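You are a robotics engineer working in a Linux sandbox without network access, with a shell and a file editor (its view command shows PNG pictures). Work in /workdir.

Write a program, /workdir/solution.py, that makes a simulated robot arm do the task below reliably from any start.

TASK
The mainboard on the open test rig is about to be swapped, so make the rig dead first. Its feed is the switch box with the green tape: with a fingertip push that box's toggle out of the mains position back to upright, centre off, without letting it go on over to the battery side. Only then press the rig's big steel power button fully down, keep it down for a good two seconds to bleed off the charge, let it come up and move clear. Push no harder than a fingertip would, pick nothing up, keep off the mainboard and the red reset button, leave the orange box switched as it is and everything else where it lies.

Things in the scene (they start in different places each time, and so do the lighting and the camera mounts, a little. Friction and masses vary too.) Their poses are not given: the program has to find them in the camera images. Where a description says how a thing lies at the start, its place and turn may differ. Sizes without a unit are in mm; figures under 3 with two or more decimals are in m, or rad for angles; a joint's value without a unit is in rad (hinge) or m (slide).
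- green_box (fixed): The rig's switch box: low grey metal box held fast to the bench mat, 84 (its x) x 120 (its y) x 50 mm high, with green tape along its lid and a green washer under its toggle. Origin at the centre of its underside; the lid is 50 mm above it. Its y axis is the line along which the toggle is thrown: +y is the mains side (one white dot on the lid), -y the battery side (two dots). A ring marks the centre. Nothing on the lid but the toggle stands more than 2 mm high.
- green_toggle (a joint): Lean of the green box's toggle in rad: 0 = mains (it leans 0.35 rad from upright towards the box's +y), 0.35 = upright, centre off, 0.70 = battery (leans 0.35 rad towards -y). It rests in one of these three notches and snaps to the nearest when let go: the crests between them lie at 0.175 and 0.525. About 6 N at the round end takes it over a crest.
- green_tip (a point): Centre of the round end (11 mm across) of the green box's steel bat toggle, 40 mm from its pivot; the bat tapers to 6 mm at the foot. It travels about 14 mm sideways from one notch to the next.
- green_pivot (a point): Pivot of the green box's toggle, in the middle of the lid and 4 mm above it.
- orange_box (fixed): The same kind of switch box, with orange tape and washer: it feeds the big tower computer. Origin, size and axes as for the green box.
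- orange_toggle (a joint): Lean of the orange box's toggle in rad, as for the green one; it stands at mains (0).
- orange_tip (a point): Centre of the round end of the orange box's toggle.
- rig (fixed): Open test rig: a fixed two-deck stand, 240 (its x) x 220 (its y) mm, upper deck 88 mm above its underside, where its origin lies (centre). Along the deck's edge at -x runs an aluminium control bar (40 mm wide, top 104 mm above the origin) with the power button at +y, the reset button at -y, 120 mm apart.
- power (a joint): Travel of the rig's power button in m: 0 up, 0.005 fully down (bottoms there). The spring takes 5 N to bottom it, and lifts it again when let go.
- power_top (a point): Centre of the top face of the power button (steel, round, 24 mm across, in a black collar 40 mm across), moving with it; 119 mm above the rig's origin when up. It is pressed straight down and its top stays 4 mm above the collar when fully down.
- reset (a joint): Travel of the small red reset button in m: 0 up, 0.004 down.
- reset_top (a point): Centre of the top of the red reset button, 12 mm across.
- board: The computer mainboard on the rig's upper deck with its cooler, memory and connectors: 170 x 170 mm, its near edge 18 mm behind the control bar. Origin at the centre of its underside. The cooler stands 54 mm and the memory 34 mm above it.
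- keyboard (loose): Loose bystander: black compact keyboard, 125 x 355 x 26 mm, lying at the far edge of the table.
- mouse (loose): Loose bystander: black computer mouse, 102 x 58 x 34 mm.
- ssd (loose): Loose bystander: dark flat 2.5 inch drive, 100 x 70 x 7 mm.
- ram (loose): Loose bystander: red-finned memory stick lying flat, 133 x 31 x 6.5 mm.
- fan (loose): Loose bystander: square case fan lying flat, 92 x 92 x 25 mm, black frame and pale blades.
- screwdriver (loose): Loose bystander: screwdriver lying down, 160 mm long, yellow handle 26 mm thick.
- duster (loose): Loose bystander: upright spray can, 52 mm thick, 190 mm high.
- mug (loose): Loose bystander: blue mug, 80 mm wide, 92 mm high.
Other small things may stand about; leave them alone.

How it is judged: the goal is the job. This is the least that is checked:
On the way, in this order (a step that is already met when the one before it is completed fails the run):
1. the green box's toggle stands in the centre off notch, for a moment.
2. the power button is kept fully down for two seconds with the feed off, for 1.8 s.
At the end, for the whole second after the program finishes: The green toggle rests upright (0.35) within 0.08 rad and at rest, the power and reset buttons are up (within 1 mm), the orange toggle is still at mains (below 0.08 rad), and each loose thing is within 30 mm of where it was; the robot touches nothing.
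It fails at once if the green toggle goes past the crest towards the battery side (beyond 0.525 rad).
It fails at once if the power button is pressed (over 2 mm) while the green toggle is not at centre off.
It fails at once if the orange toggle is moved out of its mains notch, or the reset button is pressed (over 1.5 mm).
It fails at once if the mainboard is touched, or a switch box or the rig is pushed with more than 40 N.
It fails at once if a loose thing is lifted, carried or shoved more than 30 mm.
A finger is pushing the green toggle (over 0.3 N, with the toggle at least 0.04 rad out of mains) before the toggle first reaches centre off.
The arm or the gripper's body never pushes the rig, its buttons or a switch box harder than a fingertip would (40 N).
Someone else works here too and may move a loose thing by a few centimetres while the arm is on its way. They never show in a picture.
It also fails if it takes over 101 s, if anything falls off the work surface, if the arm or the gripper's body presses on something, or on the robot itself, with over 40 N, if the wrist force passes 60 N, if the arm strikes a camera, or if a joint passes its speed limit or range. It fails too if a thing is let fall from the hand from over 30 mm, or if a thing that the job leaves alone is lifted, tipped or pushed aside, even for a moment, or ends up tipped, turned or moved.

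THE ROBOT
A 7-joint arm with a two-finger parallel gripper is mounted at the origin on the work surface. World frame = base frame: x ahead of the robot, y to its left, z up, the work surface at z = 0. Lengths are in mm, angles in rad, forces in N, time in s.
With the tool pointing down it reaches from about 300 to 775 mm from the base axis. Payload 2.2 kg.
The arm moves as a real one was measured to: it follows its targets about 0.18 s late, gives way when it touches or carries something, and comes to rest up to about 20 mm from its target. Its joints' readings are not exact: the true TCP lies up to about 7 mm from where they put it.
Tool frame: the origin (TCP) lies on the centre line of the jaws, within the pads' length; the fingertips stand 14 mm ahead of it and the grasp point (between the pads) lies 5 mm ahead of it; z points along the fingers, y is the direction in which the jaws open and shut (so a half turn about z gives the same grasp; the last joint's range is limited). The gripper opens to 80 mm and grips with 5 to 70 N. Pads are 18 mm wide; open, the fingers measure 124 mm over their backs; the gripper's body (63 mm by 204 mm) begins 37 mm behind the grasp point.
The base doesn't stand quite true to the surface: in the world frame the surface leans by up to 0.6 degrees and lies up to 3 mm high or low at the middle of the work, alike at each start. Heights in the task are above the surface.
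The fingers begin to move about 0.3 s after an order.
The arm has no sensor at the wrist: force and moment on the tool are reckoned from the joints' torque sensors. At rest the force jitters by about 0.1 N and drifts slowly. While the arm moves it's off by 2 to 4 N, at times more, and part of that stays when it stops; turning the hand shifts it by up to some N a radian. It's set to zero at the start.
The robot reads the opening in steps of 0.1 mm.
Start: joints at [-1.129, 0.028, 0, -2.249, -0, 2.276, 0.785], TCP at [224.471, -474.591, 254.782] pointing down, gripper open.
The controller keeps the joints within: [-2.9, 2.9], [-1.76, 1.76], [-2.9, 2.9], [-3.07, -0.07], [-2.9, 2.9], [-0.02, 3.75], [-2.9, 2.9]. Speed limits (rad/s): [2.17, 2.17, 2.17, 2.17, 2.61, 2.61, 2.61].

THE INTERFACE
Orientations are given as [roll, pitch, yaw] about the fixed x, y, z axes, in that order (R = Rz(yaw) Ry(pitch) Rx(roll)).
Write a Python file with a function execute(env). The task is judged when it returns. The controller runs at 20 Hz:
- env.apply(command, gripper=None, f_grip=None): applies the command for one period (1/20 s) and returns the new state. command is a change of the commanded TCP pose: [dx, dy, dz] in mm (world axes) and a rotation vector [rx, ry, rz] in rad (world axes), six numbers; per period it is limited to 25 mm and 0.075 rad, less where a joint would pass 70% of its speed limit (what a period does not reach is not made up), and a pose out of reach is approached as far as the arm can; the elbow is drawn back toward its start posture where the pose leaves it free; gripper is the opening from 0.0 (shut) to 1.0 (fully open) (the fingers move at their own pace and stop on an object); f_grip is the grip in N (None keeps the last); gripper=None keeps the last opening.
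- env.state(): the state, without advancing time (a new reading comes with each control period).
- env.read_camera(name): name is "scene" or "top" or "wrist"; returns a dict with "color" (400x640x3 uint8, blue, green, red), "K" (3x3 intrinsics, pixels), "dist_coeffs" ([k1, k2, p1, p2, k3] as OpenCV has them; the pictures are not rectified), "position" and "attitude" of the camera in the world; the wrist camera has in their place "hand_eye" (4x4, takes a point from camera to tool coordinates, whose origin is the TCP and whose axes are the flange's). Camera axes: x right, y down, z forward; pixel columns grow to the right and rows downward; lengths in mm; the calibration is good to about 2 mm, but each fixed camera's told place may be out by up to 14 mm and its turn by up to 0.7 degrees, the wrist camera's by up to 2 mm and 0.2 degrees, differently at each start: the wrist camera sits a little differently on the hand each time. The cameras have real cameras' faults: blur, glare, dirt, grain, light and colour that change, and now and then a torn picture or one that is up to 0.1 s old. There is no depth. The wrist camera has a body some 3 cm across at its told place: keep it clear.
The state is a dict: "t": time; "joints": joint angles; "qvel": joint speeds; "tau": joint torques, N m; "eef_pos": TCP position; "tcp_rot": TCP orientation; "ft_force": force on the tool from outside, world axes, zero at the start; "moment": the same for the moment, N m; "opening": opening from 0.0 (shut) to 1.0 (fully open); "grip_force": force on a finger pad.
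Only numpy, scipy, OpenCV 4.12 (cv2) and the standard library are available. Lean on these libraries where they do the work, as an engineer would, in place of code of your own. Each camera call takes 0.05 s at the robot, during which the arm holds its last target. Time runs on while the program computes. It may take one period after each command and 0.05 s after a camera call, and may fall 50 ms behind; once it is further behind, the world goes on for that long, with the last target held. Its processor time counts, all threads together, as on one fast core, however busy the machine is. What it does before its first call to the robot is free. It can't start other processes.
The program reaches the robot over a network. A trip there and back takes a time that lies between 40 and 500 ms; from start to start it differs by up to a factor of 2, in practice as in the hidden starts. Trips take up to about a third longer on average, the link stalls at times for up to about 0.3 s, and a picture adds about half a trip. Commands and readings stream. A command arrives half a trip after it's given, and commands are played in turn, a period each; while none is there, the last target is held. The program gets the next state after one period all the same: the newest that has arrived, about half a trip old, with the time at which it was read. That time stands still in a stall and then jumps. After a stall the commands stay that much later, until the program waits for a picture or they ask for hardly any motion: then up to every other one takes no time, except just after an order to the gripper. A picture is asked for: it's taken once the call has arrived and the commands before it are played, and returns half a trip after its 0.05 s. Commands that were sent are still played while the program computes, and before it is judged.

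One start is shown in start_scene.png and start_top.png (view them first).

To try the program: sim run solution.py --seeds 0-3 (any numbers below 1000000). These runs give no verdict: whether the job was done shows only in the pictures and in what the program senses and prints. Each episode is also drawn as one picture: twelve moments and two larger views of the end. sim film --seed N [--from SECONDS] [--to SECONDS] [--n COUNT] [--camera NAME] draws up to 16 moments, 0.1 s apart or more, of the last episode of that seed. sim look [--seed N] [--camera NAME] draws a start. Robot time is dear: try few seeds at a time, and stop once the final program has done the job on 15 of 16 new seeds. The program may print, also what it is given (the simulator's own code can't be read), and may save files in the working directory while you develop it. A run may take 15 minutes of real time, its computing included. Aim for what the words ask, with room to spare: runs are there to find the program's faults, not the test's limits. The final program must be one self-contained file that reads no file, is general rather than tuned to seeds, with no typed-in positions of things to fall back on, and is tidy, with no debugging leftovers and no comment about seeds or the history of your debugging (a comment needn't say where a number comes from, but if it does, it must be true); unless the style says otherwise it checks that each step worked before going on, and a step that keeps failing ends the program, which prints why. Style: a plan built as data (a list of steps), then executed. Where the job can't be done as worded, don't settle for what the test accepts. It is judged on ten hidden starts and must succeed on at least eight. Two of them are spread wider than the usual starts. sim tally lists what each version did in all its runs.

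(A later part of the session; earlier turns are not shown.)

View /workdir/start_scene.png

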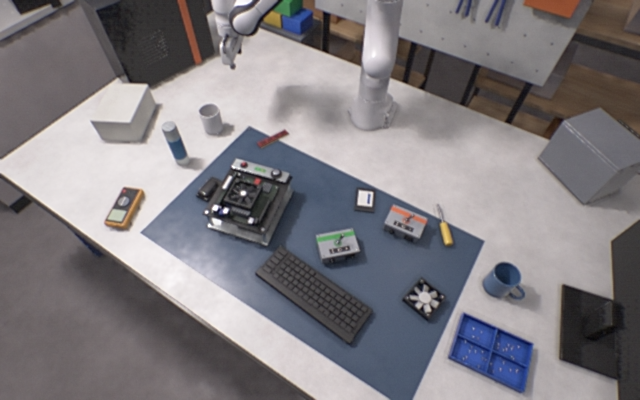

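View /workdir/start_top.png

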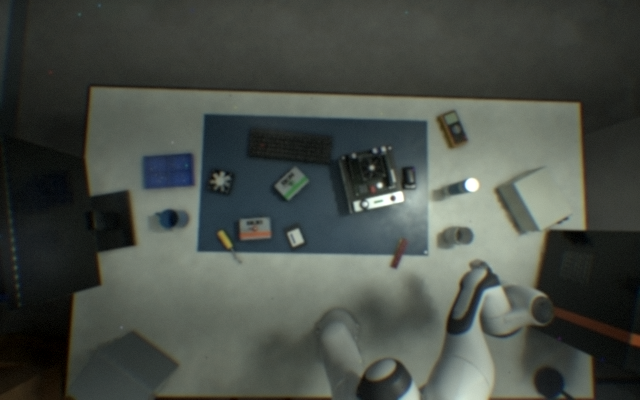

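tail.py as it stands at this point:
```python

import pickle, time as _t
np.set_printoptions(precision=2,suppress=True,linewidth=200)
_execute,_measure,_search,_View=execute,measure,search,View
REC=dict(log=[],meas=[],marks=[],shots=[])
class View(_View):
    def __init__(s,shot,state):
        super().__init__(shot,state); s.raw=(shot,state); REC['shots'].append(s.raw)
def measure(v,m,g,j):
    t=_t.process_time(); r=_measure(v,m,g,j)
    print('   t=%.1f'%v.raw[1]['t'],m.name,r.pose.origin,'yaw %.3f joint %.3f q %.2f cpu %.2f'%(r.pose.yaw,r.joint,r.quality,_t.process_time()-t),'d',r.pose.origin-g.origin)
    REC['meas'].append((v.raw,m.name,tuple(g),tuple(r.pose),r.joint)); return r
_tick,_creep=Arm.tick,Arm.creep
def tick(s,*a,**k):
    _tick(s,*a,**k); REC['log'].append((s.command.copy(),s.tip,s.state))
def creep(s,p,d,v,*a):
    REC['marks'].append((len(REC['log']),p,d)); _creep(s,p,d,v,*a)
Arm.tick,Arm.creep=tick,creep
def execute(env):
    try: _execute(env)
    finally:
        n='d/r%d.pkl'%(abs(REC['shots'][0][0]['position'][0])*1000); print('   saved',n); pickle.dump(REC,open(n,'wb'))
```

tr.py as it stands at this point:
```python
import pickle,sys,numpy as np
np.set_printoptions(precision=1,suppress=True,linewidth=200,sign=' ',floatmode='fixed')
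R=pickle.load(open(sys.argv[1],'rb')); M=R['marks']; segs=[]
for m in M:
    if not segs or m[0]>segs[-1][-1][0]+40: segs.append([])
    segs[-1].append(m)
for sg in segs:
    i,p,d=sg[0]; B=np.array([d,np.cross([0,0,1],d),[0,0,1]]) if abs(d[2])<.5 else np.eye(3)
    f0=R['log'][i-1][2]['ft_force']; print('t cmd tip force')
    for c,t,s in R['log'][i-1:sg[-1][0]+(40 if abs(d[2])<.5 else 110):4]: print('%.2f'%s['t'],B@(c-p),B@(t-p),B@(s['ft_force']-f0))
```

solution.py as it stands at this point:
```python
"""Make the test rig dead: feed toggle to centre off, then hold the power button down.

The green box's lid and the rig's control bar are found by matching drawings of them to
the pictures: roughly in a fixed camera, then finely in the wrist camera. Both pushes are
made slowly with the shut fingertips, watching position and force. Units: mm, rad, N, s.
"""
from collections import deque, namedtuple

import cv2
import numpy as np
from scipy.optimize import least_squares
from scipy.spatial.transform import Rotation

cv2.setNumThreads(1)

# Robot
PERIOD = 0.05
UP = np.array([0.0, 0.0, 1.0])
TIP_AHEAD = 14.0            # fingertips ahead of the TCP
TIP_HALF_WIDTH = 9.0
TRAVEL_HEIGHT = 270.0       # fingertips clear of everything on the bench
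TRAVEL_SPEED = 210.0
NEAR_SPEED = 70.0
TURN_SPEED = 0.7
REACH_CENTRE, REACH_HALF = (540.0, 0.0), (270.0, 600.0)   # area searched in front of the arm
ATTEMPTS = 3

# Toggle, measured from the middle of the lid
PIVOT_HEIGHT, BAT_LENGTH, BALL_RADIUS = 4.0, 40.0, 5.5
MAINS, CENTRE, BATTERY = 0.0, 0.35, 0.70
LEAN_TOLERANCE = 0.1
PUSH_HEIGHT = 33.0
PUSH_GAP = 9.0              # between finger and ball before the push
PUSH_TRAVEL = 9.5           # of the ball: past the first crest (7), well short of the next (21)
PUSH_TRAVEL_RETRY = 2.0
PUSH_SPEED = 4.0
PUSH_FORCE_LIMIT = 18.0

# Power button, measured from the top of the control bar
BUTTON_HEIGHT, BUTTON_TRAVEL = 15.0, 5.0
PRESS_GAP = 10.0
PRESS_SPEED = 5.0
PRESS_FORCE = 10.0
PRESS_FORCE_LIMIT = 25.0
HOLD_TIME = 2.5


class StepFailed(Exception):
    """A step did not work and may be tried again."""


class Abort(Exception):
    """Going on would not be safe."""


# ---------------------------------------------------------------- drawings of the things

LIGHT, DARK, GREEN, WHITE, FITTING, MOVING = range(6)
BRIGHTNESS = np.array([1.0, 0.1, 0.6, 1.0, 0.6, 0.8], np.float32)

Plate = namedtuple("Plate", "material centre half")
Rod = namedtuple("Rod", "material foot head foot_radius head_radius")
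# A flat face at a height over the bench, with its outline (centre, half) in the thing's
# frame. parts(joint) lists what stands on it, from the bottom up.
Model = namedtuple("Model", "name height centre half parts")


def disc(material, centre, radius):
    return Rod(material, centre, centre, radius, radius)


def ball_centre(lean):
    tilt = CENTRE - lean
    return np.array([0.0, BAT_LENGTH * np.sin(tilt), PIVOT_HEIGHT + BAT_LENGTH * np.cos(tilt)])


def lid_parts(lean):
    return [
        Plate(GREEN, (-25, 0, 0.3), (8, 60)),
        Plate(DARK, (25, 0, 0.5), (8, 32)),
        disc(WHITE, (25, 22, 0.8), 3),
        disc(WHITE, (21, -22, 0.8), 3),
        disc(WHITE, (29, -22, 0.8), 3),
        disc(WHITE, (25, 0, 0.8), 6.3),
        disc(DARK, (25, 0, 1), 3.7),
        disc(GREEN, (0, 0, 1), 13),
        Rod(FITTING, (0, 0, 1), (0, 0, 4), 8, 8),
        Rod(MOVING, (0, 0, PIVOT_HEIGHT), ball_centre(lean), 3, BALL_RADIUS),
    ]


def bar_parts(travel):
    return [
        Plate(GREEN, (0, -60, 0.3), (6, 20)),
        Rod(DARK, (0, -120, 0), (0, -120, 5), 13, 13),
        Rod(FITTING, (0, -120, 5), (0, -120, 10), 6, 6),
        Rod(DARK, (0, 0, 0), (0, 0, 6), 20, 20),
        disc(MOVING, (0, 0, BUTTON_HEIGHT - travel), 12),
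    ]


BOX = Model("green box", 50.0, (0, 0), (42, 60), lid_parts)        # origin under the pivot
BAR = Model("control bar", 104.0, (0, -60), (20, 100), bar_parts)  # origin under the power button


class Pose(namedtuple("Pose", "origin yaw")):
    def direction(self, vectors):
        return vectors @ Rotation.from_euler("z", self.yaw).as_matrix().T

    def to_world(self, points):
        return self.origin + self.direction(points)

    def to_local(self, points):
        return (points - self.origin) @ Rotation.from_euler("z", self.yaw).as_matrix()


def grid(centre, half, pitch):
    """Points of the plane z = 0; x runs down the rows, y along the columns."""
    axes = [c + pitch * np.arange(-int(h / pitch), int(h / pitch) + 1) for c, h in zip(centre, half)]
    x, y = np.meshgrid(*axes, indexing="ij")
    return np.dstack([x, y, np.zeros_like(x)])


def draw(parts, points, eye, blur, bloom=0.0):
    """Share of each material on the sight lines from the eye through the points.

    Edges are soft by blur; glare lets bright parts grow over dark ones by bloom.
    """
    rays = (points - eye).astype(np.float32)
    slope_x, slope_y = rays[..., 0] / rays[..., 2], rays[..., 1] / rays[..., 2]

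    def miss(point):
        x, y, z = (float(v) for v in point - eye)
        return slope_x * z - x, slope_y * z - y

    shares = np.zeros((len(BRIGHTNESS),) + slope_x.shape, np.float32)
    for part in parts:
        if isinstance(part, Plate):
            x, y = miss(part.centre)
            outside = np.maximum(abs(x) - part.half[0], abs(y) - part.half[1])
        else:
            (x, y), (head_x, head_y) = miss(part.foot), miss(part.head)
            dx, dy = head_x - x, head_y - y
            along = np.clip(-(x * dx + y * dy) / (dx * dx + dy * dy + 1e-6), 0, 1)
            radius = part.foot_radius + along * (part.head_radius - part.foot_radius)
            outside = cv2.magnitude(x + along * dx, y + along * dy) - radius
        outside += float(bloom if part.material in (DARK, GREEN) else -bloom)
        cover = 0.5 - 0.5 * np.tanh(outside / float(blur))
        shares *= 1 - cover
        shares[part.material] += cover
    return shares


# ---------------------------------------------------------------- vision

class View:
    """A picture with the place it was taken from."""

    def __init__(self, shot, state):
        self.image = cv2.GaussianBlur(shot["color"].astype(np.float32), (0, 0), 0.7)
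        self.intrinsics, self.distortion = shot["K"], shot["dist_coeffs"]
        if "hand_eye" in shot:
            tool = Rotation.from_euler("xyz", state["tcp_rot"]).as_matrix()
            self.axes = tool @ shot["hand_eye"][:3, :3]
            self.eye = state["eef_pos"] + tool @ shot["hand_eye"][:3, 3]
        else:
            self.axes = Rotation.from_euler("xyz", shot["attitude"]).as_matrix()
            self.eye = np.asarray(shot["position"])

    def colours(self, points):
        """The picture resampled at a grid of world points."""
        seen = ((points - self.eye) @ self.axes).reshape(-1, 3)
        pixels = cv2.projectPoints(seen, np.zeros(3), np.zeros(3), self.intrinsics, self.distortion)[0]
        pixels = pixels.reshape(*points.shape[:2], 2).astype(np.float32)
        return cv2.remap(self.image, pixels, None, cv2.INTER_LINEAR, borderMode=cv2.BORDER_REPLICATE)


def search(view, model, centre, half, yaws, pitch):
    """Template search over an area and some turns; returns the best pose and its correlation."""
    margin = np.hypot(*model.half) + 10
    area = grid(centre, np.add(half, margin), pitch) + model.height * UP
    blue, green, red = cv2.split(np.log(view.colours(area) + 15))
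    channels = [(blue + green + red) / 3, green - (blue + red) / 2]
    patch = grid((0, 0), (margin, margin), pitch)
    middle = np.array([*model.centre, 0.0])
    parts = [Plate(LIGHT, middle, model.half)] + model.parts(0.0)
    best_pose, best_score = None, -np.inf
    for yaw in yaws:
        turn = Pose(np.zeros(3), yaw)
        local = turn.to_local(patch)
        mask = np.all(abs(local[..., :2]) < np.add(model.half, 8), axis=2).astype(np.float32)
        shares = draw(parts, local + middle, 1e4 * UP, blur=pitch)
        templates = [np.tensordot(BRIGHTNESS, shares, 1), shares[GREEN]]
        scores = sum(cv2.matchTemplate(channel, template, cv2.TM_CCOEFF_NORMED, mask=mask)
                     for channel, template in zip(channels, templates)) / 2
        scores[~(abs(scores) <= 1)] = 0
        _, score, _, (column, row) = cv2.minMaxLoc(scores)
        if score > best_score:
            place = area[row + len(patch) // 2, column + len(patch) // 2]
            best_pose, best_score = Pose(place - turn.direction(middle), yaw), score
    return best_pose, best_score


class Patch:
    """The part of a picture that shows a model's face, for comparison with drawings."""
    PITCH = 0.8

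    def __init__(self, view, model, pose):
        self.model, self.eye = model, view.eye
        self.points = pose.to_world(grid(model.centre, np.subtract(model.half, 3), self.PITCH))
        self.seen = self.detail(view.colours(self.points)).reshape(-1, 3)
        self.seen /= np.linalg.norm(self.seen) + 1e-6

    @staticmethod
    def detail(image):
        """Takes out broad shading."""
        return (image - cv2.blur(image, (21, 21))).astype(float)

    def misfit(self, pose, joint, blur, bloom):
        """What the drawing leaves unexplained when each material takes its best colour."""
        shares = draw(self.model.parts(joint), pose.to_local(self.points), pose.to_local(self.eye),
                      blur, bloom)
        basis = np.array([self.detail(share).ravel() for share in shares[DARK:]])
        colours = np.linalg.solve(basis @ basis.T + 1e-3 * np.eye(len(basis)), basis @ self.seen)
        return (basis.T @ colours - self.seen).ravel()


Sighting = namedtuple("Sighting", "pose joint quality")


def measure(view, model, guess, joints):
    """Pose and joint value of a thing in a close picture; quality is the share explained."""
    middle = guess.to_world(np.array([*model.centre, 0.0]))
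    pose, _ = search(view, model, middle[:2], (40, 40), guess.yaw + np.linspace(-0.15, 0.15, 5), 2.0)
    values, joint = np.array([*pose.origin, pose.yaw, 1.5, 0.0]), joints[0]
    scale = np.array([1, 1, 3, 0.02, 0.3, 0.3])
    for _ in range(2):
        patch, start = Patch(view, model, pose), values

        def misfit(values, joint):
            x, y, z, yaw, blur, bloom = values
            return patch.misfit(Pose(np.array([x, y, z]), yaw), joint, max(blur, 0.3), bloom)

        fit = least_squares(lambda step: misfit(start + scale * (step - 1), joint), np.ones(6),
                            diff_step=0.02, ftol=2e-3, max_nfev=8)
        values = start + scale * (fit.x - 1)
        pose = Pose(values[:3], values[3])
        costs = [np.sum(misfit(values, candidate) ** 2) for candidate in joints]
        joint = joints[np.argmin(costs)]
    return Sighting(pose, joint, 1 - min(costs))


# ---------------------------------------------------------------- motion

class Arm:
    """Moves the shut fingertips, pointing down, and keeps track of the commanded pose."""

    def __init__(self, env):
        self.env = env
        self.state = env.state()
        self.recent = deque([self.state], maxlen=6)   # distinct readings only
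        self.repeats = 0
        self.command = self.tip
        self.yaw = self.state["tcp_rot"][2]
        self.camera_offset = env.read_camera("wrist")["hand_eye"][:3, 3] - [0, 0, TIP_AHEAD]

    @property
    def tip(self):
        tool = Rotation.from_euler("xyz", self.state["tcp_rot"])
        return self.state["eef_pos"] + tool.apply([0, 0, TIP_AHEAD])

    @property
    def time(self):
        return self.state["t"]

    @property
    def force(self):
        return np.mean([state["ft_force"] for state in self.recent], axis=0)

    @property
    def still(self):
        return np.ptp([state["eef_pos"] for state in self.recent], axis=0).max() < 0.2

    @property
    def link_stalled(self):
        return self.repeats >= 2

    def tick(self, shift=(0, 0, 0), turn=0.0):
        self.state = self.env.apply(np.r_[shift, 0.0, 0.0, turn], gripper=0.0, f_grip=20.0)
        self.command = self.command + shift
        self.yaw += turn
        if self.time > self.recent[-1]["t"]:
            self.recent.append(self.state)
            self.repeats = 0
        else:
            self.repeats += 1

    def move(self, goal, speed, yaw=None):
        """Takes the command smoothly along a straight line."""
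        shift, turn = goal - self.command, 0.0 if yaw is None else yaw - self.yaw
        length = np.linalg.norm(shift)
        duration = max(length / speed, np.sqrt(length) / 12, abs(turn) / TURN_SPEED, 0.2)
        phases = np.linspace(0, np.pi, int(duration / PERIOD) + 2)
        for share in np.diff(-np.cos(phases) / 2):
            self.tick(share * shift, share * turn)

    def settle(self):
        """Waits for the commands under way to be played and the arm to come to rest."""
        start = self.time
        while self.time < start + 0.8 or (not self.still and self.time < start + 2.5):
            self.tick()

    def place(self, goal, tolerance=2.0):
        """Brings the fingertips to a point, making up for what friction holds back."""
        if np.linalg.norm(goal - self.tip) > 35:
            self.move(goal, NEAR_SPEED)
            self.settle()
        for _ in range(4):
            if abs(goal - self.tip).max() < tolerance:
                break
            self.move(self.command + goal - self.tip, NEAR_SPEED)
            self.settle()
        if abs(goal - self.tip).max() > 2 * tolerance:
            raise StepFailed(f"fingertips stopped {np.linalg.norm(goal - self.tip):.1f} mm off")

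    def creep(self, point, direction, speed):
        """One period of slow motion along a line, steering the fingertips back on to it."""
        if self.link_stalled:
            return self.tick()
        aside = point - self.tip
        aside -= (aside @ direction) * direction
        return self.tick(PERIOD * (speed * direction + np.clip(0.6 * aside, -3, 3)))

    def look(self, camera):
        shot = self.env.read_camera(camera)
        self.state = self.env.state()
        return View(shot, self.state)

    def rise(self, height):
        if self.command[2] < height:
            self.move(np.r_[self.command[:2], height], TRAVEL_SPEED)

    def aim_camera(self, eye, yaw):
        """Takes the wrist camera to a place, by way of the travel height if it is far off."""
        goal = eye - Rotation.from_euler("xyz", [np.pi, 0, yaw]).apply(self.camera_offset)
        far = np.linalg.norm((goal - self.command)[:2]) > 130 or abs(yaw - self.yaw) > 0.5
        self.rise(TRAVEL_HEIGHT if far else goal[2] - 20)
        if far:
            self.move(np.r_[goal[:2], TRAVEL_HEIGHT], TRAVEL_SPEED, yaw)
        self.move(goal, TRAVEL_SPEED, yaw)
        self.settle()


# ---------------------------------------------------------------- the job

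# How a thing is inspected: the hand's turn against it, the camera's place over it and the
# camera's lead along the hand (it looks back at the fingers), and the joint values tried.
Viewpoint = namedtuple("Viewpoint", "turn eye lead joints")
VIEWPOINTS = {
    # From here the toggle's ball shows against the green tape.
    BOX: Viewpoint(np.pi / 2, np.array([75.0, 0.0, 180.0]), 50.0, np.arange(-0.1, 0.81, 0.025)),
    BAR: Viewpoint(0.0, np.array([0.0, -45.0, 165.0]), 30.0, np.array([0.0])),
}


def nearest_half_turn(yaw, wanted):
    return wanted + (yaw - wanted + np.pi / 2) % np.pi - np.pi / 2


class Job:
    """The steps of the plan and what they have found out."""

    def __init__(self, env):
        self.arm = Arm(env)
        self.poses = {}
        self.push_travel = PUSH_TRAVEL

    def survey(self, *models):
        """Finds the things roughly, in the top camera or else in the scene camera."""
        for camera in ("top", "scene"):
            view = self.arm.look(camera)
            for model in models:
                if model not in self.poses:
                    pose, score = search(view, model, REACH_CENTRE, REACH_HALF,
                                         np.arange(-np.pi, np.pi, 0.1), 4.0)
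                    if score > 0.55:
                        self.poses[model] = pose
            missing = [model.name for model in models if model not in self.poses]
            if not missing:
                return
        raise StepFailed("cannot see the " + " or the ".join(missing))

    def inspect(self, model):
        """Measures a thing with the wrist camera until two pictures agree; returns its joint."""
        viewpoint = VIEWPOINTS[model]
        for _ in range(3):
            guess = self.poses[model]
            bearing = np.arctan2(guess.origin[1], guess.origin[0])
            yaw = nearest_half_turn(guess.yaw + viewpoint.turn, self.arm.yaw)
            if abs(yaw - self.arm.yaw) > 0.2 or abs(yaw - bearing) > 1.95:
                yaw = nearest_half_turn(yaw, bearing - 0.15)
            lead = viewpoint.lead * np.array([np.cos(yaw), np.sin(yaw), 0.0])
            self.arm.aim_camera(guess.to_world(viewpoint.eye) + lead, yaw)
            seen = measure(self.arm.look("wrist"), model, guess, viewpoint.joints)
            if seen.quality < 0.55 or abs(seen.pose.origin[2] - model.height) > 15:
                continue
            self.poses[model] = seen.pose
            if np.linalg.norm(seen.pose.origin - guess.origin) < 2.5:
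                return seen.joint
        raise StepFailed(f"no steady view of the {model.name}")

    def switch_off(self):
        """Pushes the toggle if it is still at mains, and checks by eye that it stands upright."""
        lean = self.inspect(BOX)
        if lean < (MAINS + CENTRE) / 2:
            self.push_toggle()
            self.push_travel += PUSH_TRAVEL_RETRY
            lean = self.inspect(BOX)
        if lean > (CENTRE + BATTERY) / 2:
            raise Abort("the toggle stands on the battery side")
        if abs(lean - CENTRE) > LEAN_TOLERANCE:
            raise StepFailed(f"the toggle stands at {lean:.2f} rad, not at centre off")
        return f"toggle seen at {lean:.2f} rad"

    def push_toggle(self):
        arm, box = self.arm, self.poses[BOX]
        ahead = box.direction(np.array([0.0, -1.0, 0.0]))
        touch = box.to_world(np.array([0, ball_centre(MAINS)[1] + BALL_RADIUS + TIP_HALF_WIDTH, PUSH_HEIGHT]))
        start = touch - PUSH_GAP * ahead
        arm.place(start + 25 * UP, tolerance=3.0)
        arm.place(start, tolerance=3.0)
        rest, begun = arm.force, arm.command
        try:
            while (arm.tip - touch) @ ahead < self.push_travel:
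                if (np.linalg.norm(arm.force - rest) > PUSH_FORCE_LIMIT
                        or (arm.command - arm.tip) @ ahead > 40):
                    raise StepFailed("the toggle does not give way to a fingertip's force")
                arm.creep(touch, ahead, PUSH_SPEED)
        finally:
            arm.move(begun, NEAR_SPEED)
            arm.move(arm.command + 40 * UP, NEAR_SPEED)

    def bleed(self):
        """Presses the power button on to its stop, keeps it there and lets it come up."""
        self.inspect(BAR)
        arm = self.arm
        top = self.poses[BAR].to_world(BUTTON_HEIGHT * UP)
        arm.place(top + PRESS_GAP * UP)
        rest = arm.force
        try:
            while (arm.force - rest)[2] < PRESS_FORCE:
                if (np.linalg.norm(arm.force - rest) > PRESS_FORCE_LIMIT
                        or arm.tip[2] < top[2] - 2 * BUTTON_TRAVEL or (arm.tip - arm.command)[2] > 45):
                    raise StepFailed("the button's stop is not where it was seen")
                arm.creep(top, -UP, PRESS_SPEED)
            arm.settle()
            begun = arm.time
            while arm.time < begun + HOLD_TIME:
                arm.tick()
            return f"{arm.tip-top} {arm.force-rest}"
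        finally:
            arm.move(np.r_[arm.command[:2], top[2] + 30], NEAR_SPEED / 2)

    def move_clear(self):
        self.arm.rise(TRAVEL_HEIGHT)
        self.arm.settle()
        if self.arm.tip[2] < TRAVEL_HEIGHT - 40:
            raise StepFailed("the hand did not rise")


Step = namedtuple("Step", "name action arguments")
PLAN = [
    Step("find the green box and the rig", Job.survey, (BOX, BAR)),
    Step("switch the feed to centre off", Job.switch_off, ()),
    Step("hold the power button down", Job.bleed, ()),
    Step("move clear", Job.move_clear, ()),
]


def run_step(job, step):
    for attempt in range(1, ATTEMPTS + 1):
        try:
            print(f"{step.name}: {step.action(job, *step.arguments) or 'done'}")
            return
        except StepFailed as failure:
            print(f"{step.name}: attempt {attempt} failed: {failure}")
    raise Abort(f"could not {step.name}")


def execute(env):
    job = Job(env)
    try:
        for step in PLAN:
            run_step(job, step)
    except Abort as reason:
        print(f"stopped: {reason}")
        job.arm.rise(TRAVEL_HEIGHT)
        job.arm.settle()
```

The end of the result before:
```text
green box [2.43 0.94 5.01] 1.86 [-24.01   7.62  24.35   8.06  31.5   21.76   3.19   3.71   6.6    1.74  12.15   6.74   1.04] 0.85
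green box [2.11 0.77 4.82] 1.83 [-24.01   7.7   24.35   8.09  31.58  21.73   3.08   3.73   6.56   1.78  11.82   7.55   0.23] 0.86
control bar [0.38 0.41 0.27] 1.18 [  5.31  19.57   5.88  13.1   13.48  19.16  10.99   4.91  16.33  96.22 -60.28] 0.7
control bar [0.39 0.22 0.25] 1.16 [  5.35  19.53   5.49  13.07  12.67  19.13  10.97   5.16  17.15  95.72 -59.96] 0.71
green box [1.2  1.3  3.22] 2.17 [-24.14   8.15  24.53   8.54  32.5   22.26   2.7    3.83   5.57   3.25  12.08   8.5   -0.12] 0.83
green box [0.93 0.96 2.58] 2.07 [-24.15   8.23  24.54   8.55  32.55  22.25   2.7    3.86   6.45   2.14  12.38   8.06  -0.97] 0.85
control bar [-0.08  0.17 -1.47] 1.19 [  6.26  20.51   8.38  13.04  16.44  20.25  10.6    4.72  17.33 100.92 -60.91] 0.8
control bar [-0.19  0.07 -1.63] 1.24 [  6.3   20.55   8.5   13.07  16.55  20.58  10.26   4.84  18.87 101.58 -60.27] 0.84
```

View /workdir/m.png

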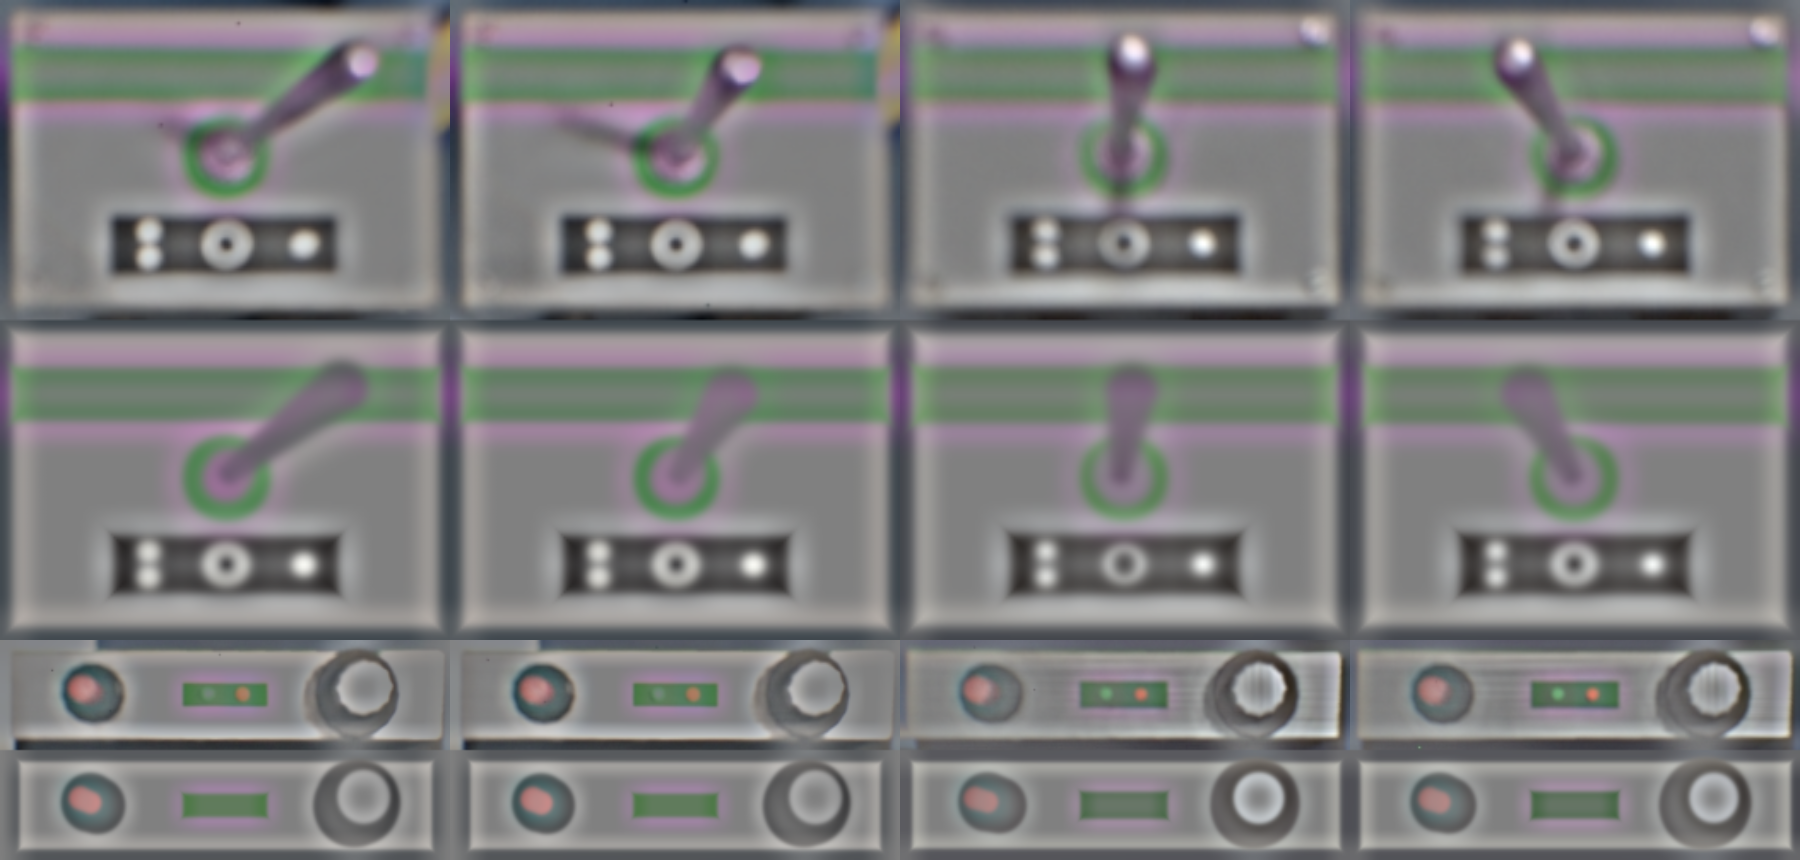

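```bash
cd /workdir; python3 - <<'E'
import cv2,numpy as np
im=cv2.imread('pics/film_2_0.png')
src=np.float32([(176,875),(470,826),(476,1010),(222,1041)]); dst=np.float32([(-60,-42),(60,-42),(60,42),(-60,42)])*10+[700,520]
w=cv2.warpPerspective(im,cv2.getPerspectiveTransform(src,np.float32(dst)),(1400,1040),flags=cv2.INTER_CUBIC)
for x in range(0,1400,100): w[:,x]=(0,0,255)
for y in range(20,1040,100): w[y]=(0,0,255)
cv2.imwrite('m.png',w)
E
```

View /workdir/m.png

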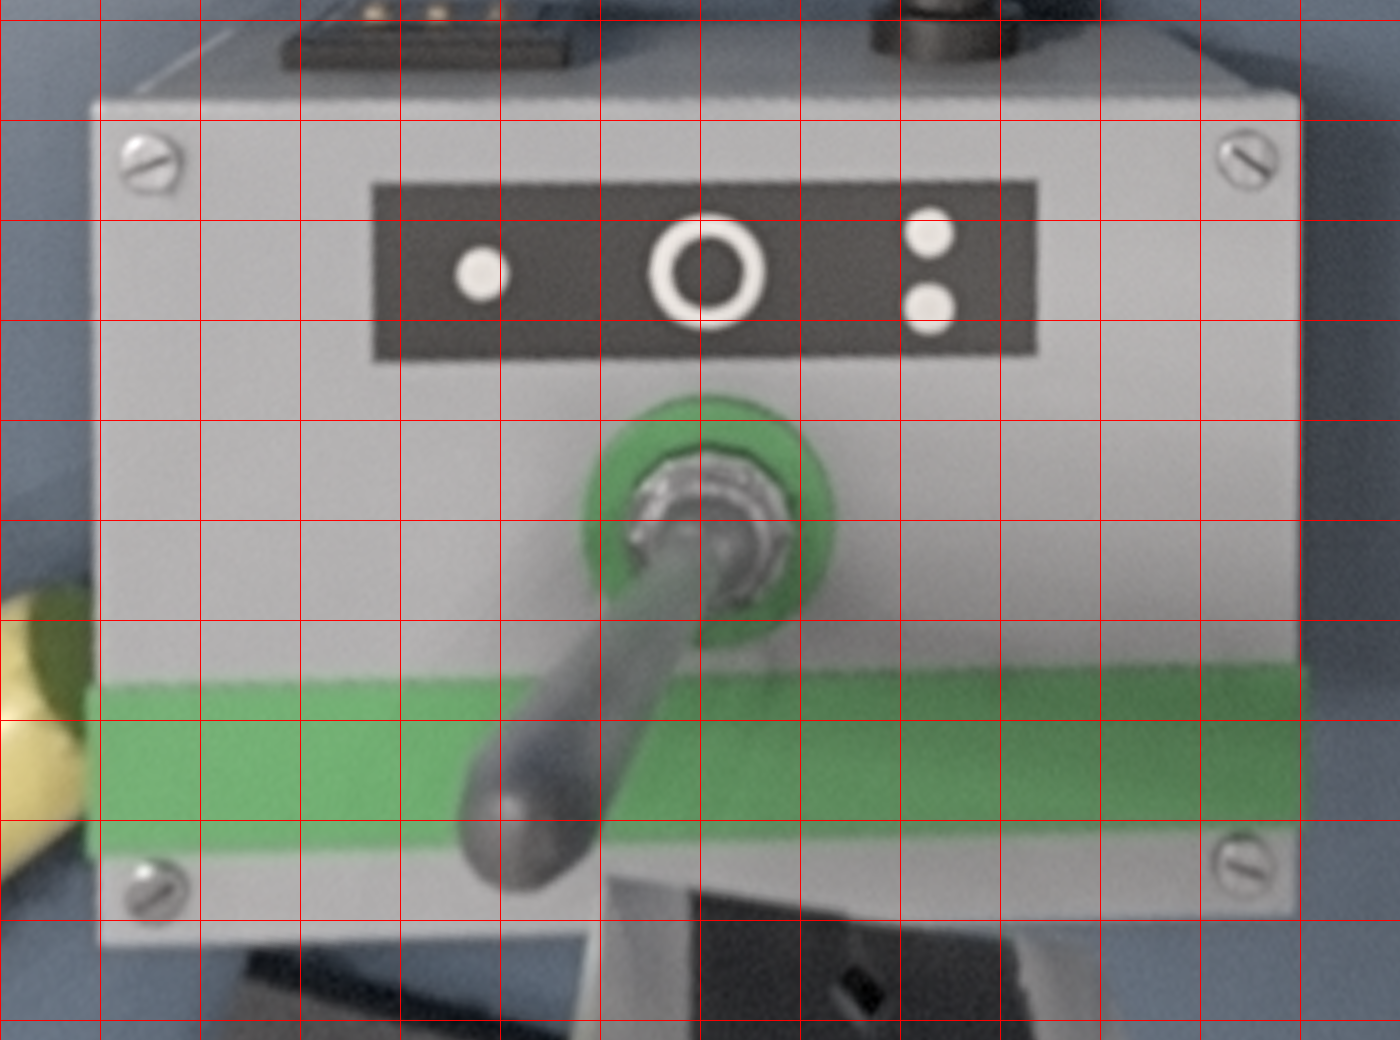

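```bash
cd /workdir; cp solution.py v1.py; python3 - <<'E'
s=open('solution.py').read()
def rep(a,b):
    global s
    assert s.count(a)==1,a
    s=s.replace(a,b)
def between(a,b,new):
    global s
    i=s.index(a); j=s.index(b,i) if b else len(s); s=s[:i]+new+s[j:]
between('the pictures: roughly','from collections','''the pictures: roughly in a fixed camera, then finely in the wrist camera.

The arm is soft: were it to push the toggle, it would wind up and leap on towards the battery
side when the toggle snaps. So it stands still, and one fingertip does the pushing by the
gripper's own travel, while the other stays clear. The button is pressed with the fingers shut.

Units: mm, rad, N, s.
"""
''')
between('# Robot','class StepFailed','''ATTEMPTS = 3
UP = np.array([0.0, 0.0, 1.0])

# Robot
PERIOD = 0.05
TIP_AHEAD = 14.0            # fingertips ahead of the TCP
JAW_OPEN = 40.0             # from the centre line to either pad
GRIP_FORCE = 15.0
TRAVEL_HEIGHT = 260.0       # fingertips clear of the things on the bench
TRAVEL_SPEED = 250.0
NEAR_SPEED = 80.0
TURN_SPEED = 0.7
REACH_CENTRE, REACH_HALF = (540.0, 0.0), (270.0, 600.0)   # area searched in front of the arm

# Toggle, measured from the middle of the lid
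PIVOT_HEIGHT, BAT_LENGTH, BALL_RADIUS = 4.0, 40.0, 5.5
MAINS, CENTRE, BATTERY = 0.0, 0.35, 0.70
LEAN_TOLERANCE = 0.11
PUSH_HEIGHT = 32.0          # of the fingertips, so that the ball meets the middle of a pad
PUSH_GAP = 8.0              # between pad and ball before the push
PUSH_TRAVEL = 13.0          # most that the pad follows the ball: the crests lie at 7 and 21
PUSH_TRAVEL_RETRY = 2.0
PUSH_JAW_LEAST = 9.0        # keeps the other finger off the ball
PUSH_BRACE = 4.0            # the arm's target is set this far ahead, so that it yields less
PUSH_SPEED = 3.0
PUSH_FORCE_FELT, PUSH_FORCE_LIMIT = 3.5, 16.0

# Power button, measured from the top of the control bar
BUTTON_HEIGHT, BUTTON_TRAVEL, BUTTON_SPRING = 15.0, 5.0, 5.0
PRESS_GAP = 13.0
PRESS_SPEED = 5.0
PRESS_FORCE, PRESS_FORCE_LIMIT = 7.0, 22.0
HOLD_TIME = 2.3


''')
between('        Plate(GREEN, (-25','        Rod(FITTING, (0, 0, 1)','''        Plate(GREEN, (-24.5, 0, 0.3), (8.5, 60)),
        Plate(DARK, (25, 0, 0.5), (8.7, 33)),
        disc(WHITE, (25, 22, 0.8), 2.6),
        disc(WHITE, (21.2, -22, 0.8), 2.6),
        disc(WHITE, (28.8, -22, 0.8), 2.6),
        disc(WHITE, (25, 0, 0.8), 5.8),
        disc(DARK, (25, 0, 1), 3.6),
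        disc(GREEN, (0, 0, 1), 12.5),
''')
rep('''(0, -120, 5), 13, 13),
        Rod(FITTING, (0, -120, 5), (0, -120, 10), 6, 6)''','''(0, -120, 6), 13, 13),
        Rod(FITTING, (0, -120, 6), (0, -120, 13), 6, 6)''')
rep('''            self.eye = np.asarray(shot["position"])

    def colours(self, points):
        """The picture resampled at a grid of world points."""
        seen = ((points - self.eye) @ self.axes).reshape(-1, 3)
        pixels = cv2.projectPoints(seen, np.zeros(3), np.zeros(3), self.intrinsics, self.distortion)[0]
        pixels = pixels.reshape(*points.shape[:2], 2).astype(np.float32)
        return cv2.remap(self.image, pixels, None, cv2.INTER_LINEAR, borderMode=cv2.BORDER_REPLICATE)
''','''            self.eye = np.asarray(shot["position"])

    def hide_fingers(self, tool, state):
        jaw = state["opening"] * JAW_OPEN
        corners = np.array([(x, jaw + y, z) for x in (-10, 10)
                            for y, z in ((-3, TIP_AHEAD), (17, TIP_AHEAD), (-3, -20), (30, -20))])
        for side in (1, -1):
            outline = self.project(state["eef_pos"] + (corners * (1, side, 1)) @ tool.T)
            cv2.fillConvexPoly(self.clear, cv2.convexHull(outline.astype(np.int32)), 0)

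    def project(self, points):
        seen = ((points - self.eye) @ self.axes).reshape(-1, 3)
        pixels = cv2.projectPoints(seen, np.zeros(3), np.zeros(3), self.intrinsics, self.distortion)[0]
        return pixels.reshape(*points.shape[:-1], 2).astype(np.float32)

    def sample(self, points):
        """Colours at a grid of world points, and 1 or 0 for whether each is in sight."""
        pixels = self.project(points)
        return (cv2.remap(self.image, pixels, None, cv2.INTER_LINEAR, borderMode=cv2.BORDER_REPLICATE),
                cv2.remap(self.clear, pixels, None, cv2.INTER_NEAREST))
''')
rep('''        if "hand_eye" in shot:''','''        self.clear = np.ones(self.image.shape[:2], np.float32)
        if "hand_eye" in shot:''')
rep('''["hand_eye"][:3, 3]
        else:''','''["hand_eye"][:3, 3]
            self.hide_fingers(tool, state)
        else:''')
rep('view.colours(area) + 15','view.sample(area)[0] + 15')
rep('''        self.seen = self.detail(view.colours(self.points)).reshape(-1, 3)
''','''        colours, self.clear = view.sample(self.points)
        self.clear_around = cv2.blur(self.clear, self.WINDOW) + 1e-6
        self.seen = np.column_stack([self.detail(channel) for channel in cv2.split(colours)])
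''')
rep('    PITCH = 0.8\n','    PITCH, WINDOW = 0.8, (21, 21)\n')
between('    @staticmethod\n    def detail','    def misfit(self','''    def detail(self, image):
        """The pixels in sight, with broad shading taken out."""
        shading = cv2.blur(image * self.clear, self.WINDOW) / self.clear_around
        return ((image - shading) * self.clear).ravel().astype(float)

''')
rep('self.detail(share).ravel()','self.detail(share)')
rep('"name height centre half parts")','"name height centre half parts joints")')
rep('from the bottom up.','from the bottom up; joints are the values tried.')
between('BOX = Model','class Pose','''# The box's origin lies under the toggle's pivot, the bar's under the power button.
BOX = Model("green box", 50.0, (0, 0), (42, 60), lid_parts, tuple(np.arange(-0.1, 0.81, 0.025)))
BAR = Model("control bar", 104.0, (0, -60), (20, 100), bar_parts, (0.0,))


''')
between('def measure(','    scale =','''def measure(view, model, pose):
    """Refines a pose and finds the joint's value; quality is the share of the picture explained."""
    values, joint = np.array([*pose.origin, pose.yaw, 1.5, 0.5]), model.joints[0]
''')
between('class Arm:',None,'''class Arm:
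    """Moves the fingertips, pointing down, and keeps track of what has been commanded."""

    def __init__(self, env):
        self.env = env
        self.state = env.state()
        self.recent = deque([self.state], maxlen=5)   # distinct readings only
        self.repeats = 0
        self.command = self.tip
        self.yaw = self.state["tcp_rot"][2]
        self.jaw_command = JAW_OPEN

    @property
    def tip(self):
        """The point midway between the fingertips."""
        tool = Rotation.from_euler("xyz", self.state["tcp_rot"])
        return self.state["eef_pos"] + tool.apply([0, 0, TIP_AHEAD])

    @property
    def jaw(self):
        return self.state["opening"] * JAW_OPEN

    @property
    def time(self):
        return self.state["t"]

    @property
    def force(self):
        return np.mean([state["ft_force"] for state in self.recent], axis=0)

    @property
    def still(self):
        places = [[*state["eef_pos"], state["opening"] * JAW_OPEN] for state in self.recent]
        return np.ptp(places, axis=0).max() < 0.2

    @property
    def link_stalled(self):
        return self.repeats >= 2

    def tick(self, shift=(0, 0, 0), turn=0.0):
        self.state = self.env.apply(np.r_[shift, 0.0, 0.0, turn],
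                                    gripper=self.jaw_command / JAW_OPEN, f_grip=GRIP_FORCE)
        self.command = self.command + shift
        self.yaw += turn
        if self.time > self.recent[-1]["t"]:
            self.recent.append(self.state)
            self.repeats = 0
        else:
            self.repeats += 1

    def move(self, goal, speed=NEAR_SPEED, yaw=None):
        """Takes the command smoothly along a straight line."""
        shift, turn = goal - self.command, 0.0 if yaw is None else yaw - self.yaw
        length = np.linalg.norm(shift)
        duration = max(length / speed, np.sqrt(length) / 12, abs(turn) / TURN_SPEED, 0.2)
        phases = np.linspace(0, np.pi, int(duration / PERIOD) + 2)
        for share in np.diff(-np.cos(phases) / 2):
            self.tick(share * shift, share * turn)

    def settle(self):
        """Waits for the commands under way to be played and for arm and fingers to come to rest."""
        start = self.time
        while self.time < start + 0.9 or (not self.still and self.time < start + 2.5):
            self.tick()

    def rise(self, height):
        if self.command[2] < height:
            self.move(np.r_[self.command[:2], height], TRAVEL_SPEED)

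    def travel(self, goal, yaw):
        """Goes to a point, by way of the travel height if it is far off."""
        far = np.linalg.norm((goal - self.command)[:2]) > 80 or abs(yaw - self.yaw) > 0.5
        self.rise(TRAVEL_HEIGHT if far else goal[2] - 5)
        if far:
            self.move(np.r_[goal[:2], TRAVEL_HEIGHT], TRAVEL_SPEED, yaw)
        self.move(goal, TRAVEL_SPEED, yaw)
        self.settle()

    def correct(self, goal):
        """Adds to the command what friction has held the fingertips back by."""
        self.move(self.command + goal - self.tip)
        self.settle()

    def look(self, camera):
        shot = self.env.read_camera(camera)
        self.state = self.env.state()
        return View(shot, self.state)


# ---------------------------------------------------------------- the job

def hand_yaw(pose):
    """The turn that lines the jaws up with a thing's y axis and keeps the last joint in range."""
    wanted = np.arctan2(pose.origin[1], pose.origin[0]) + 0.35
    offset = (pose.yaw - wanted + np.pi) % (2 * np.pi) - np.pi
    return wanted + (offset if abs(offset) < 2.3 else offset - np.copysign(np.pi, offset))


class Job:
    """The steps of the plan and what they have found out."""

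    def __init__(self, env):
        self.arm = Arm(env)
        self.poses = {}
        self.push_travel = PUSH_TRAVEL

    def survey(self, *models):
        """Finds the things roughly, in the top camera or else in the scene camera."""
        for camera in ("top", "scene"):
            view = self.arm.look(camera)
            for model in models:
                if model not in self.poses:
                    pose, score = search(view, model, REACH_CENTRE, REACH_HALF,
                                         np.arange(-np.pi, np.pi, 0.1), 4.0)
                    if score > 0.55:
                        self.poses[model] = pose
            missing = [model.name for model in models if model not in self.poses]
            if not missing:
                return
        raise StepFailed("cannot see the " + " or the ".join(missing))

    def sight(self, model, rough=False):
        """Measures a thing with the wrist camera from where the hand is; returns its joint."""
        for _ in range(2):
            view, pose = self.arm.look("wrist"), self.poses[model]
            if rough:
                middle = pose.to_world(np.array([*model.centre, 0.0]))
                pose, _ = search(view, model, middle[:2], (50, 50),
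                                 pose.yaw + np.linspace(-0.18, 0.18, 7), 2.0)
            seen = measure(view, model, pose)
            if seen.quality > 0.5 and np.linalg.norm(seen.pose.origin - pose.origin) < 18:
                self.poses[model] = seen.pose
                return seen.joint
        raise StepFailed(f"no clear view of the {model.name}")

    def inspect(self, model, station, jaw):
        """Measures a thing from a station over it, given in its frame."""
        self.arm.jaw_command = jaw
        for _ in range(3):
            guess = self.poses[model]
            self.arm.travel(guess.to_world(np.array(station)), hand_yaw(guess))
            self.sight(model, rough=True)
            if np.linalg.norm((self.poses[model].origin - guess.origin)[:2]) < 25:
                return
        raise StepFailed(f"the pictures of the {model.name} disagree")

    def line_up(self):
        """Brings a finger's pad beside the ball on its mains side, by eye; returns the lean."""
        arm = self.arm
        stance = np.array([0, ball_centre(MAINS)[1] + BALL_RADIUS + PUSH_GAP - JAW_OPEN, PUSH_HEIGHT])
        box = self.poses[BOX]
        if box.to_local(arm.tip)[2] > PUSH_HEIGHT + 30:
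            above = box.to_world(stance + 28 * UP)
            arm.move(above, yaw=arm.yaw + np.arctan(np.tan(box.yaw - arm.yaw)))
            arm.settle()
            arm.move(arm.command + (above - arm.tip) * (1, 1, 0))
            arm.move(np.r_[arm.command[:2], box.to_world(stance)[2]])
            arm.settle()
        for _ in range(4):
            lean = self.sight(BOX)
            if np.all(abs(self.poses[BOX].to_local(arm.tip) - stance) < (2.5, 4.0, 3.0)):
                return lean
            arm.correct(self.poses[BOX].to_world(stance))
        raise StepFailed("cannot line the finger up with the toggle")

    def push_toggle(self):
        """Draws the finger in until the toggle is felt to snap away from it, then opens again."""
        arm, box = self.arm, self.poses[BOX]
        ahead = box.direction(np.array([0.0, -1.0, 0.0]))
        touch = box.to_world(ball_centre(MAINS)) - BALL_RADIUS * ahead
        arm.move(arm.command + (PUSH_BRACE - (arm.command - arm.tip) @ ahead) * ahead)
        arm.settle()
        rest, peak = arm.force, 0.0
        arm.jaw_command = min((arm.tip - touch) @ ahead + 4, JAW_OPEN)
        try:
            while (arm.tip - touch) @ ahead - arm.jaw < self.push_travel and arm.jaw_command > PUSH_JAW_LEAST:
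                load = (rest - arm.force) @ ahead
                peak = max(peak, load)
                if peak > PUSH_FORCE_FELT and load < peak / 2:
                    break
                if np.linalg.norm(arm.force - rest) > PUSH_FORCE_LIMIT:
                    raise StepFailed("the toggle does not give way to a fingertip's force")
                if not arm.link_stalled:
                    arm.jaw_command -= PUSH_SPEED * PERIOD
                arm.tick()
        finally:
            arm.jaw_command = JAW_OPEN
            arm.settle()

    def switch_off(self):
        """Pushes the toggle if it is still at mains, and checks by eye that it stands upright."""
        lean = self.line_up()
        if lean < (MAINS + CENTRE) / 2:
            self.push_toggle()
            self.push_travel += PUSH_TRAVEL_RETRY
            lean = self.sight(BOX)
        if lean > (CENTRE + BATTERY) / 2:
            raise Abort("the toggle stands on the battery side")
        if abs(lean - CENTRE) > LEAN_TOLERANCE:
            raise StepFailed(f"the toggle stands at {lean:.2f} rad, not at centre off")
        self.arm.rise(TRAVEL_HEIGHT)
        return f"toggle seen at {lean:.2f} rad"

    def hover(self):
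        """Brings the shut fingertips just over the power button."""
        arm, goal = self.arm, self.poses[BAR].to_world((BUTTON_HEIGHT + PRESS_GAP) * UP)
        arm.move(goal + 3 * UP)
        arm.settle()
        for _ in range(4):
            if np.all(abs(goal - arm.tip) < (2.5, 2.5, 4.0)):
                return
            arm.correct(goal)
        raise StepFailed("cannot line the fingers up with the button")

    def press_to_stop(self, top, rest):
        """Lowers the fingers until they stand still while the force rises past the spring's."""
        arm, heights = self.arm, deque(maxlen=int(0.8 / PERIOD))
        while True:
            load = arm.force - rest
            if len(heights) == heights.maxlen and np.ptp(heights) < 0.4 and load[2] > PRESS_FORCE:
                return
            if (np.linalg.norm(load) > PRESS_FORCE_LIMIT or (arm.tip - arm.command)[2] > 40
                    or arm.tip[2] < top[2] - BUTTON_TRAVEL - 8):
                raise StepFailed("the button's stop is not where it was seen")
            if arm.link_stalled:
                arm.tick()
                continue
            heights.append(arm.tip[2])
            give_way = 1.5 * (load[:2] - np.clip(load[:2], -1.2, 1.2))   # eases sideways force
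            arm.tick(PERIOD * np.r_[give_way, -PRESS_SPEED])

    def bleed(self):
        """Presses the power button on to its stop, keeps it there and lets it come up."""
        self.hover()
        arm, top = self.arm, self.poses[BAR].to_world(BUTTON_HEIGHT * UP)
        rest, begun = arm.force, arm.command
        try:
            self.press_to_stop(top, rest)
            since, bottom = arm.time, arm.tip[2]
            if abs(bottom - (top[2] - BUTTON_TRAVEL)) > 8:
                raise StepFailed("the fingers were stopped short of the button's stop")
            while arm.time < since + HOLD_TIME:
                arm.tick()
                load = (arm.force - rest)[2]
                if load < BUTTON_SPRING or arm.tip[2] > bottom + 0.5:
                    raise StepFailed("the button did not stay down")
            return f"held for {arm.time - since:.1f} s with {load:.1f} N"
        finally:
            arm.move(begun + 10 * UP, NEAR_SPEED / 2)

    def move_clear(self):
        self.arm.rise(TRAVEL_HEIGHT)
        self.arm.settle()
        if self.arm.tip[2] < TRAVEL_HEIGHT - 40:
            raise StepFailed("the hand did not rise")


Step = namedtuple("Step", "name action arguments")
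PLAN = [
    Step("find the green box and the rig", Job.survey, (BOX, BAR)),
    Step("measure the green box", Job.inspect, (BOX, (-15.0, -15.0, 100.0), JAW_OPEN)),
    Step("switch the feed to centre off", Job.switch_off, ()),
    Step("measure the control bar", Job.inspect, (BAR, (-35.0, -60.0, 75.0), 0.0)),
    Step("hold the power button down", Job.bleed, ()),
    Step("move clear", Job.move_clear, ()),
]


'''+s[s.index('def run_step'):])
open('solution.py','w').write(s)
E
cat > tail.py <<'E'

import pickle, time as _t
np.set_printoptions(precision=1,suppress=True,linewidth=200)
_execute,_measure,_search,_View=execute,measure,search,View
REC=dict(log=[],meas=[],marks=[],shots=[])
class View(_View):
    def __init__(s,shot,state):
        super().__init__(shot,state); s.raw=(shot,state); REC['shots'].append(s.raw)
def measure(v,m,g):
    r=_measure(v,m,g); st=v.raw[1]; tip=st['eef_pos']+Rotation.from_euler('xyz',st['tcp_rot']).apply([0,0,14])
    print('   t=%.1f'%st['t'],m.name,r.pose.origin,'yaw %.3f joint %.3f q %.2f'%(r.pose.yaw,r.joint,r.quality),'d',r.pose.origin-g.origin,'tip',r.pose.to_local(tip))
    REC['meas'].append((v.raw,m.name,tuple(g),tuple(r.pose),r.joint)); return r
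_tick,_push,_press=Arm.tick,Job.push_toggle,Job.press_to_stop
def tick(s,*a,**k):
    _tick(s,*a,**k); REC['log'].append((s.command.copy(),s.tip,s.state,s.jaw_command))
def push(j):
    b=j.poses[BOX]; d=b.direction(np.array([0,-1.,0])); i=len(REC['log']); p=b.to_world(np.array([0,19.2,PUSH_HEIGHT]))
    try: _push(j)
    finally:
        REC['marks'].append((i,len(REC['log']),p,d)); L=REC['log'][i:]; f0=L[20][2]['ft_force']
        print('   push: max travel %.1f min jaw %.1f peak %.1f'%(max((l[1]-p)@d-l[2]['opening']*40 for l in L),min(l[2]['opening']*40 for l in L),max((f0-l[2]['ft_force'])@d for l in L)))
def press(j,top,rest):
    i=len(REC['log'])
    try: _press(j,top,rest)
    finally: REC['marks'].append((i,len(REC['log'])+80,top,-UP)); print('   press',j.arm.tip-top,j.arm.force-rest)
Arm.tick,Job.push_toggle,Job.press_to_stop=tick,push,press
def execute(env):
    try: _execute(env)
    finally:
        n='d/s%d.pkl'%(abs(REC['shots'][0][0]['position'][0])*1000); print('   saved',n); pickle.dump(REC,open(n,'wb'))
E
cat > tr.py <<'E'
import pickle,sys,numpy as np
np.set_printoptions(precision=1,suppress=True,linewidth=200,sign=' ',floatmode='fixed')
R=pickle.load(open(sys.argv[1],'rb'))
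for i,j,p,d in R['marks']:
    h=abs(d[2])<.5
    if len(sys.argv)>2 and h!=(sys.argv[2]=='push'): continue
    B=np.array([d,np.cross([0,0,1],d),[0,0,1]]) if h else np.eye(3)
    i+=20*h; f0=R['log'][i-1][2]['ft_force']; print('t cmd tip force')
    for c,t,s,jc in R['log'][i-1:j:6]: print('%.2f'%s['t'],B@(c-p),B@(t-p),B@(s['ft_force']-f0),*(['jc %.1f jaw %.1f trav %.1f g %.1f'%(jc,s['opening']*40,(t-p)@d-s['opening']*40,s['grip_force'])] if h else []))
E
cat solution.py tail.py > dev.py; sim run dev.py --seeds 1-2; for f in d/s*.pkl; do python3 tr.py $f; done
```

```text
seed 1: stopped at 10.71 s: the program stopped with an error, or used up its computing time (10.71 s, 2.79 s of it while the program computed)
  peaks (forces smoothed over 0.04 s; joint_speed as a share of its limit): {'wrist_N': 1.03, 'joint_speed': 0.37}
  printed:
    Traceback (most recent call last):
      File "/workdir/dev.py", line 592, in execute
        try: _execute(env)
             ~~~~~~~~^^^^^
      File "/workdir/dev.py", line 560, in execute
        run_step(job, step)
        ~~~~~~~~^^^^^^^^^^^
      File "/workdir/dev.py", line 549, in run_step
        print(f"{step.name}: {step.action(job, *step.arguments) or 'done'}")
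                              ~~~~~~~~~~~^^^^^^^^^^^^^^^^^^^^^^
      File "/workdir/dev.py", line 419, in inspect
        self.sight(model, rough=True)
        ~~~~~~~~~~^^^^^^^^^^^^^^^^^^^
      File "/workdir/dev.py", line 407, in sight
        seen = measure(view, model, pose)
      File "/workdir/dev.py", line 574, in measure
        r=_measure(v,m,g); st=v.raw[1]; tip=st['eef_pos']+Rotation.from_euler('xyz',st['tcp_rot']).apply([0,0,14])
      File "/workdir/dev.py", line 271, in measure
        costs = [np.sum(misfit(values, candidate) ** 2) for candidate in joints]
                                                                         ^^^^^^
    NameError: name 'joints' is not defined. Did you mean: 'joint'?
    find the green box and the rig: done
       saved d/s408029.pkl
seed 2: stopped at 10.16 s: the program stopped with an error, or used up its computing time (10.16 s, 2.81 s of it while the program computed)
  peaks (forces smoothed over 0.04 s; joint_speed as a share of its limit): {'wrist_N': 0.95, 'joint_speed': 0.33}
  printed:
    Traceback (most recent call last):
      File "/workdir/dev.py", line 592, in execute
        try: _execute(env)
             ~~~~~~~~^^^^^
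      File "/workdir/dev.py", line 560, in execute
        run_step(job, step)
        ~~~~~~~~^^^^^^^^^^^
      File "/workdir/dev.py", line 549, in run_step
        print(f"{step.name}: {step.action(job, *step.arguments) or 'done'}")
                              ~~~~~~~~~~~^^^^^^^^^^^^^^^^^^^^^^
      File "/workdir/dev.py", line 419, in inspect
        self.sight(model, rough=True)
        ~~~~~~~~~~^^^^^^^^^^^^^^^^^^^
      File "/workdir/dev.py", line 407, in sight
        seen = measure(view, model, pose)
      File "/workdir/dev.py", line 574, in measure
        r=_measure(v,m,g); st=v.raw[1]; tip=st['eef_pos']+Rotation.from_euler('xyz',st['tcp_rot']).apply([0,0,14])
      File "/workdir/dev.py", line 271, in measure
        costs = [np.sum(misfit(values, candidate) ** 2) for candidate in joints]
                                                                         ^^^^^^
    NameError: name 'joints' is not defined. Did you mean: 'joint'?
    find the green box and the rig: done
       saved d/s426439.pkl
seed 1 drawn, picture: /workdir/pics/film_6_1.png
seed 2 drawn, picture: /workdir/pics/film_6_2.png
2 run
```

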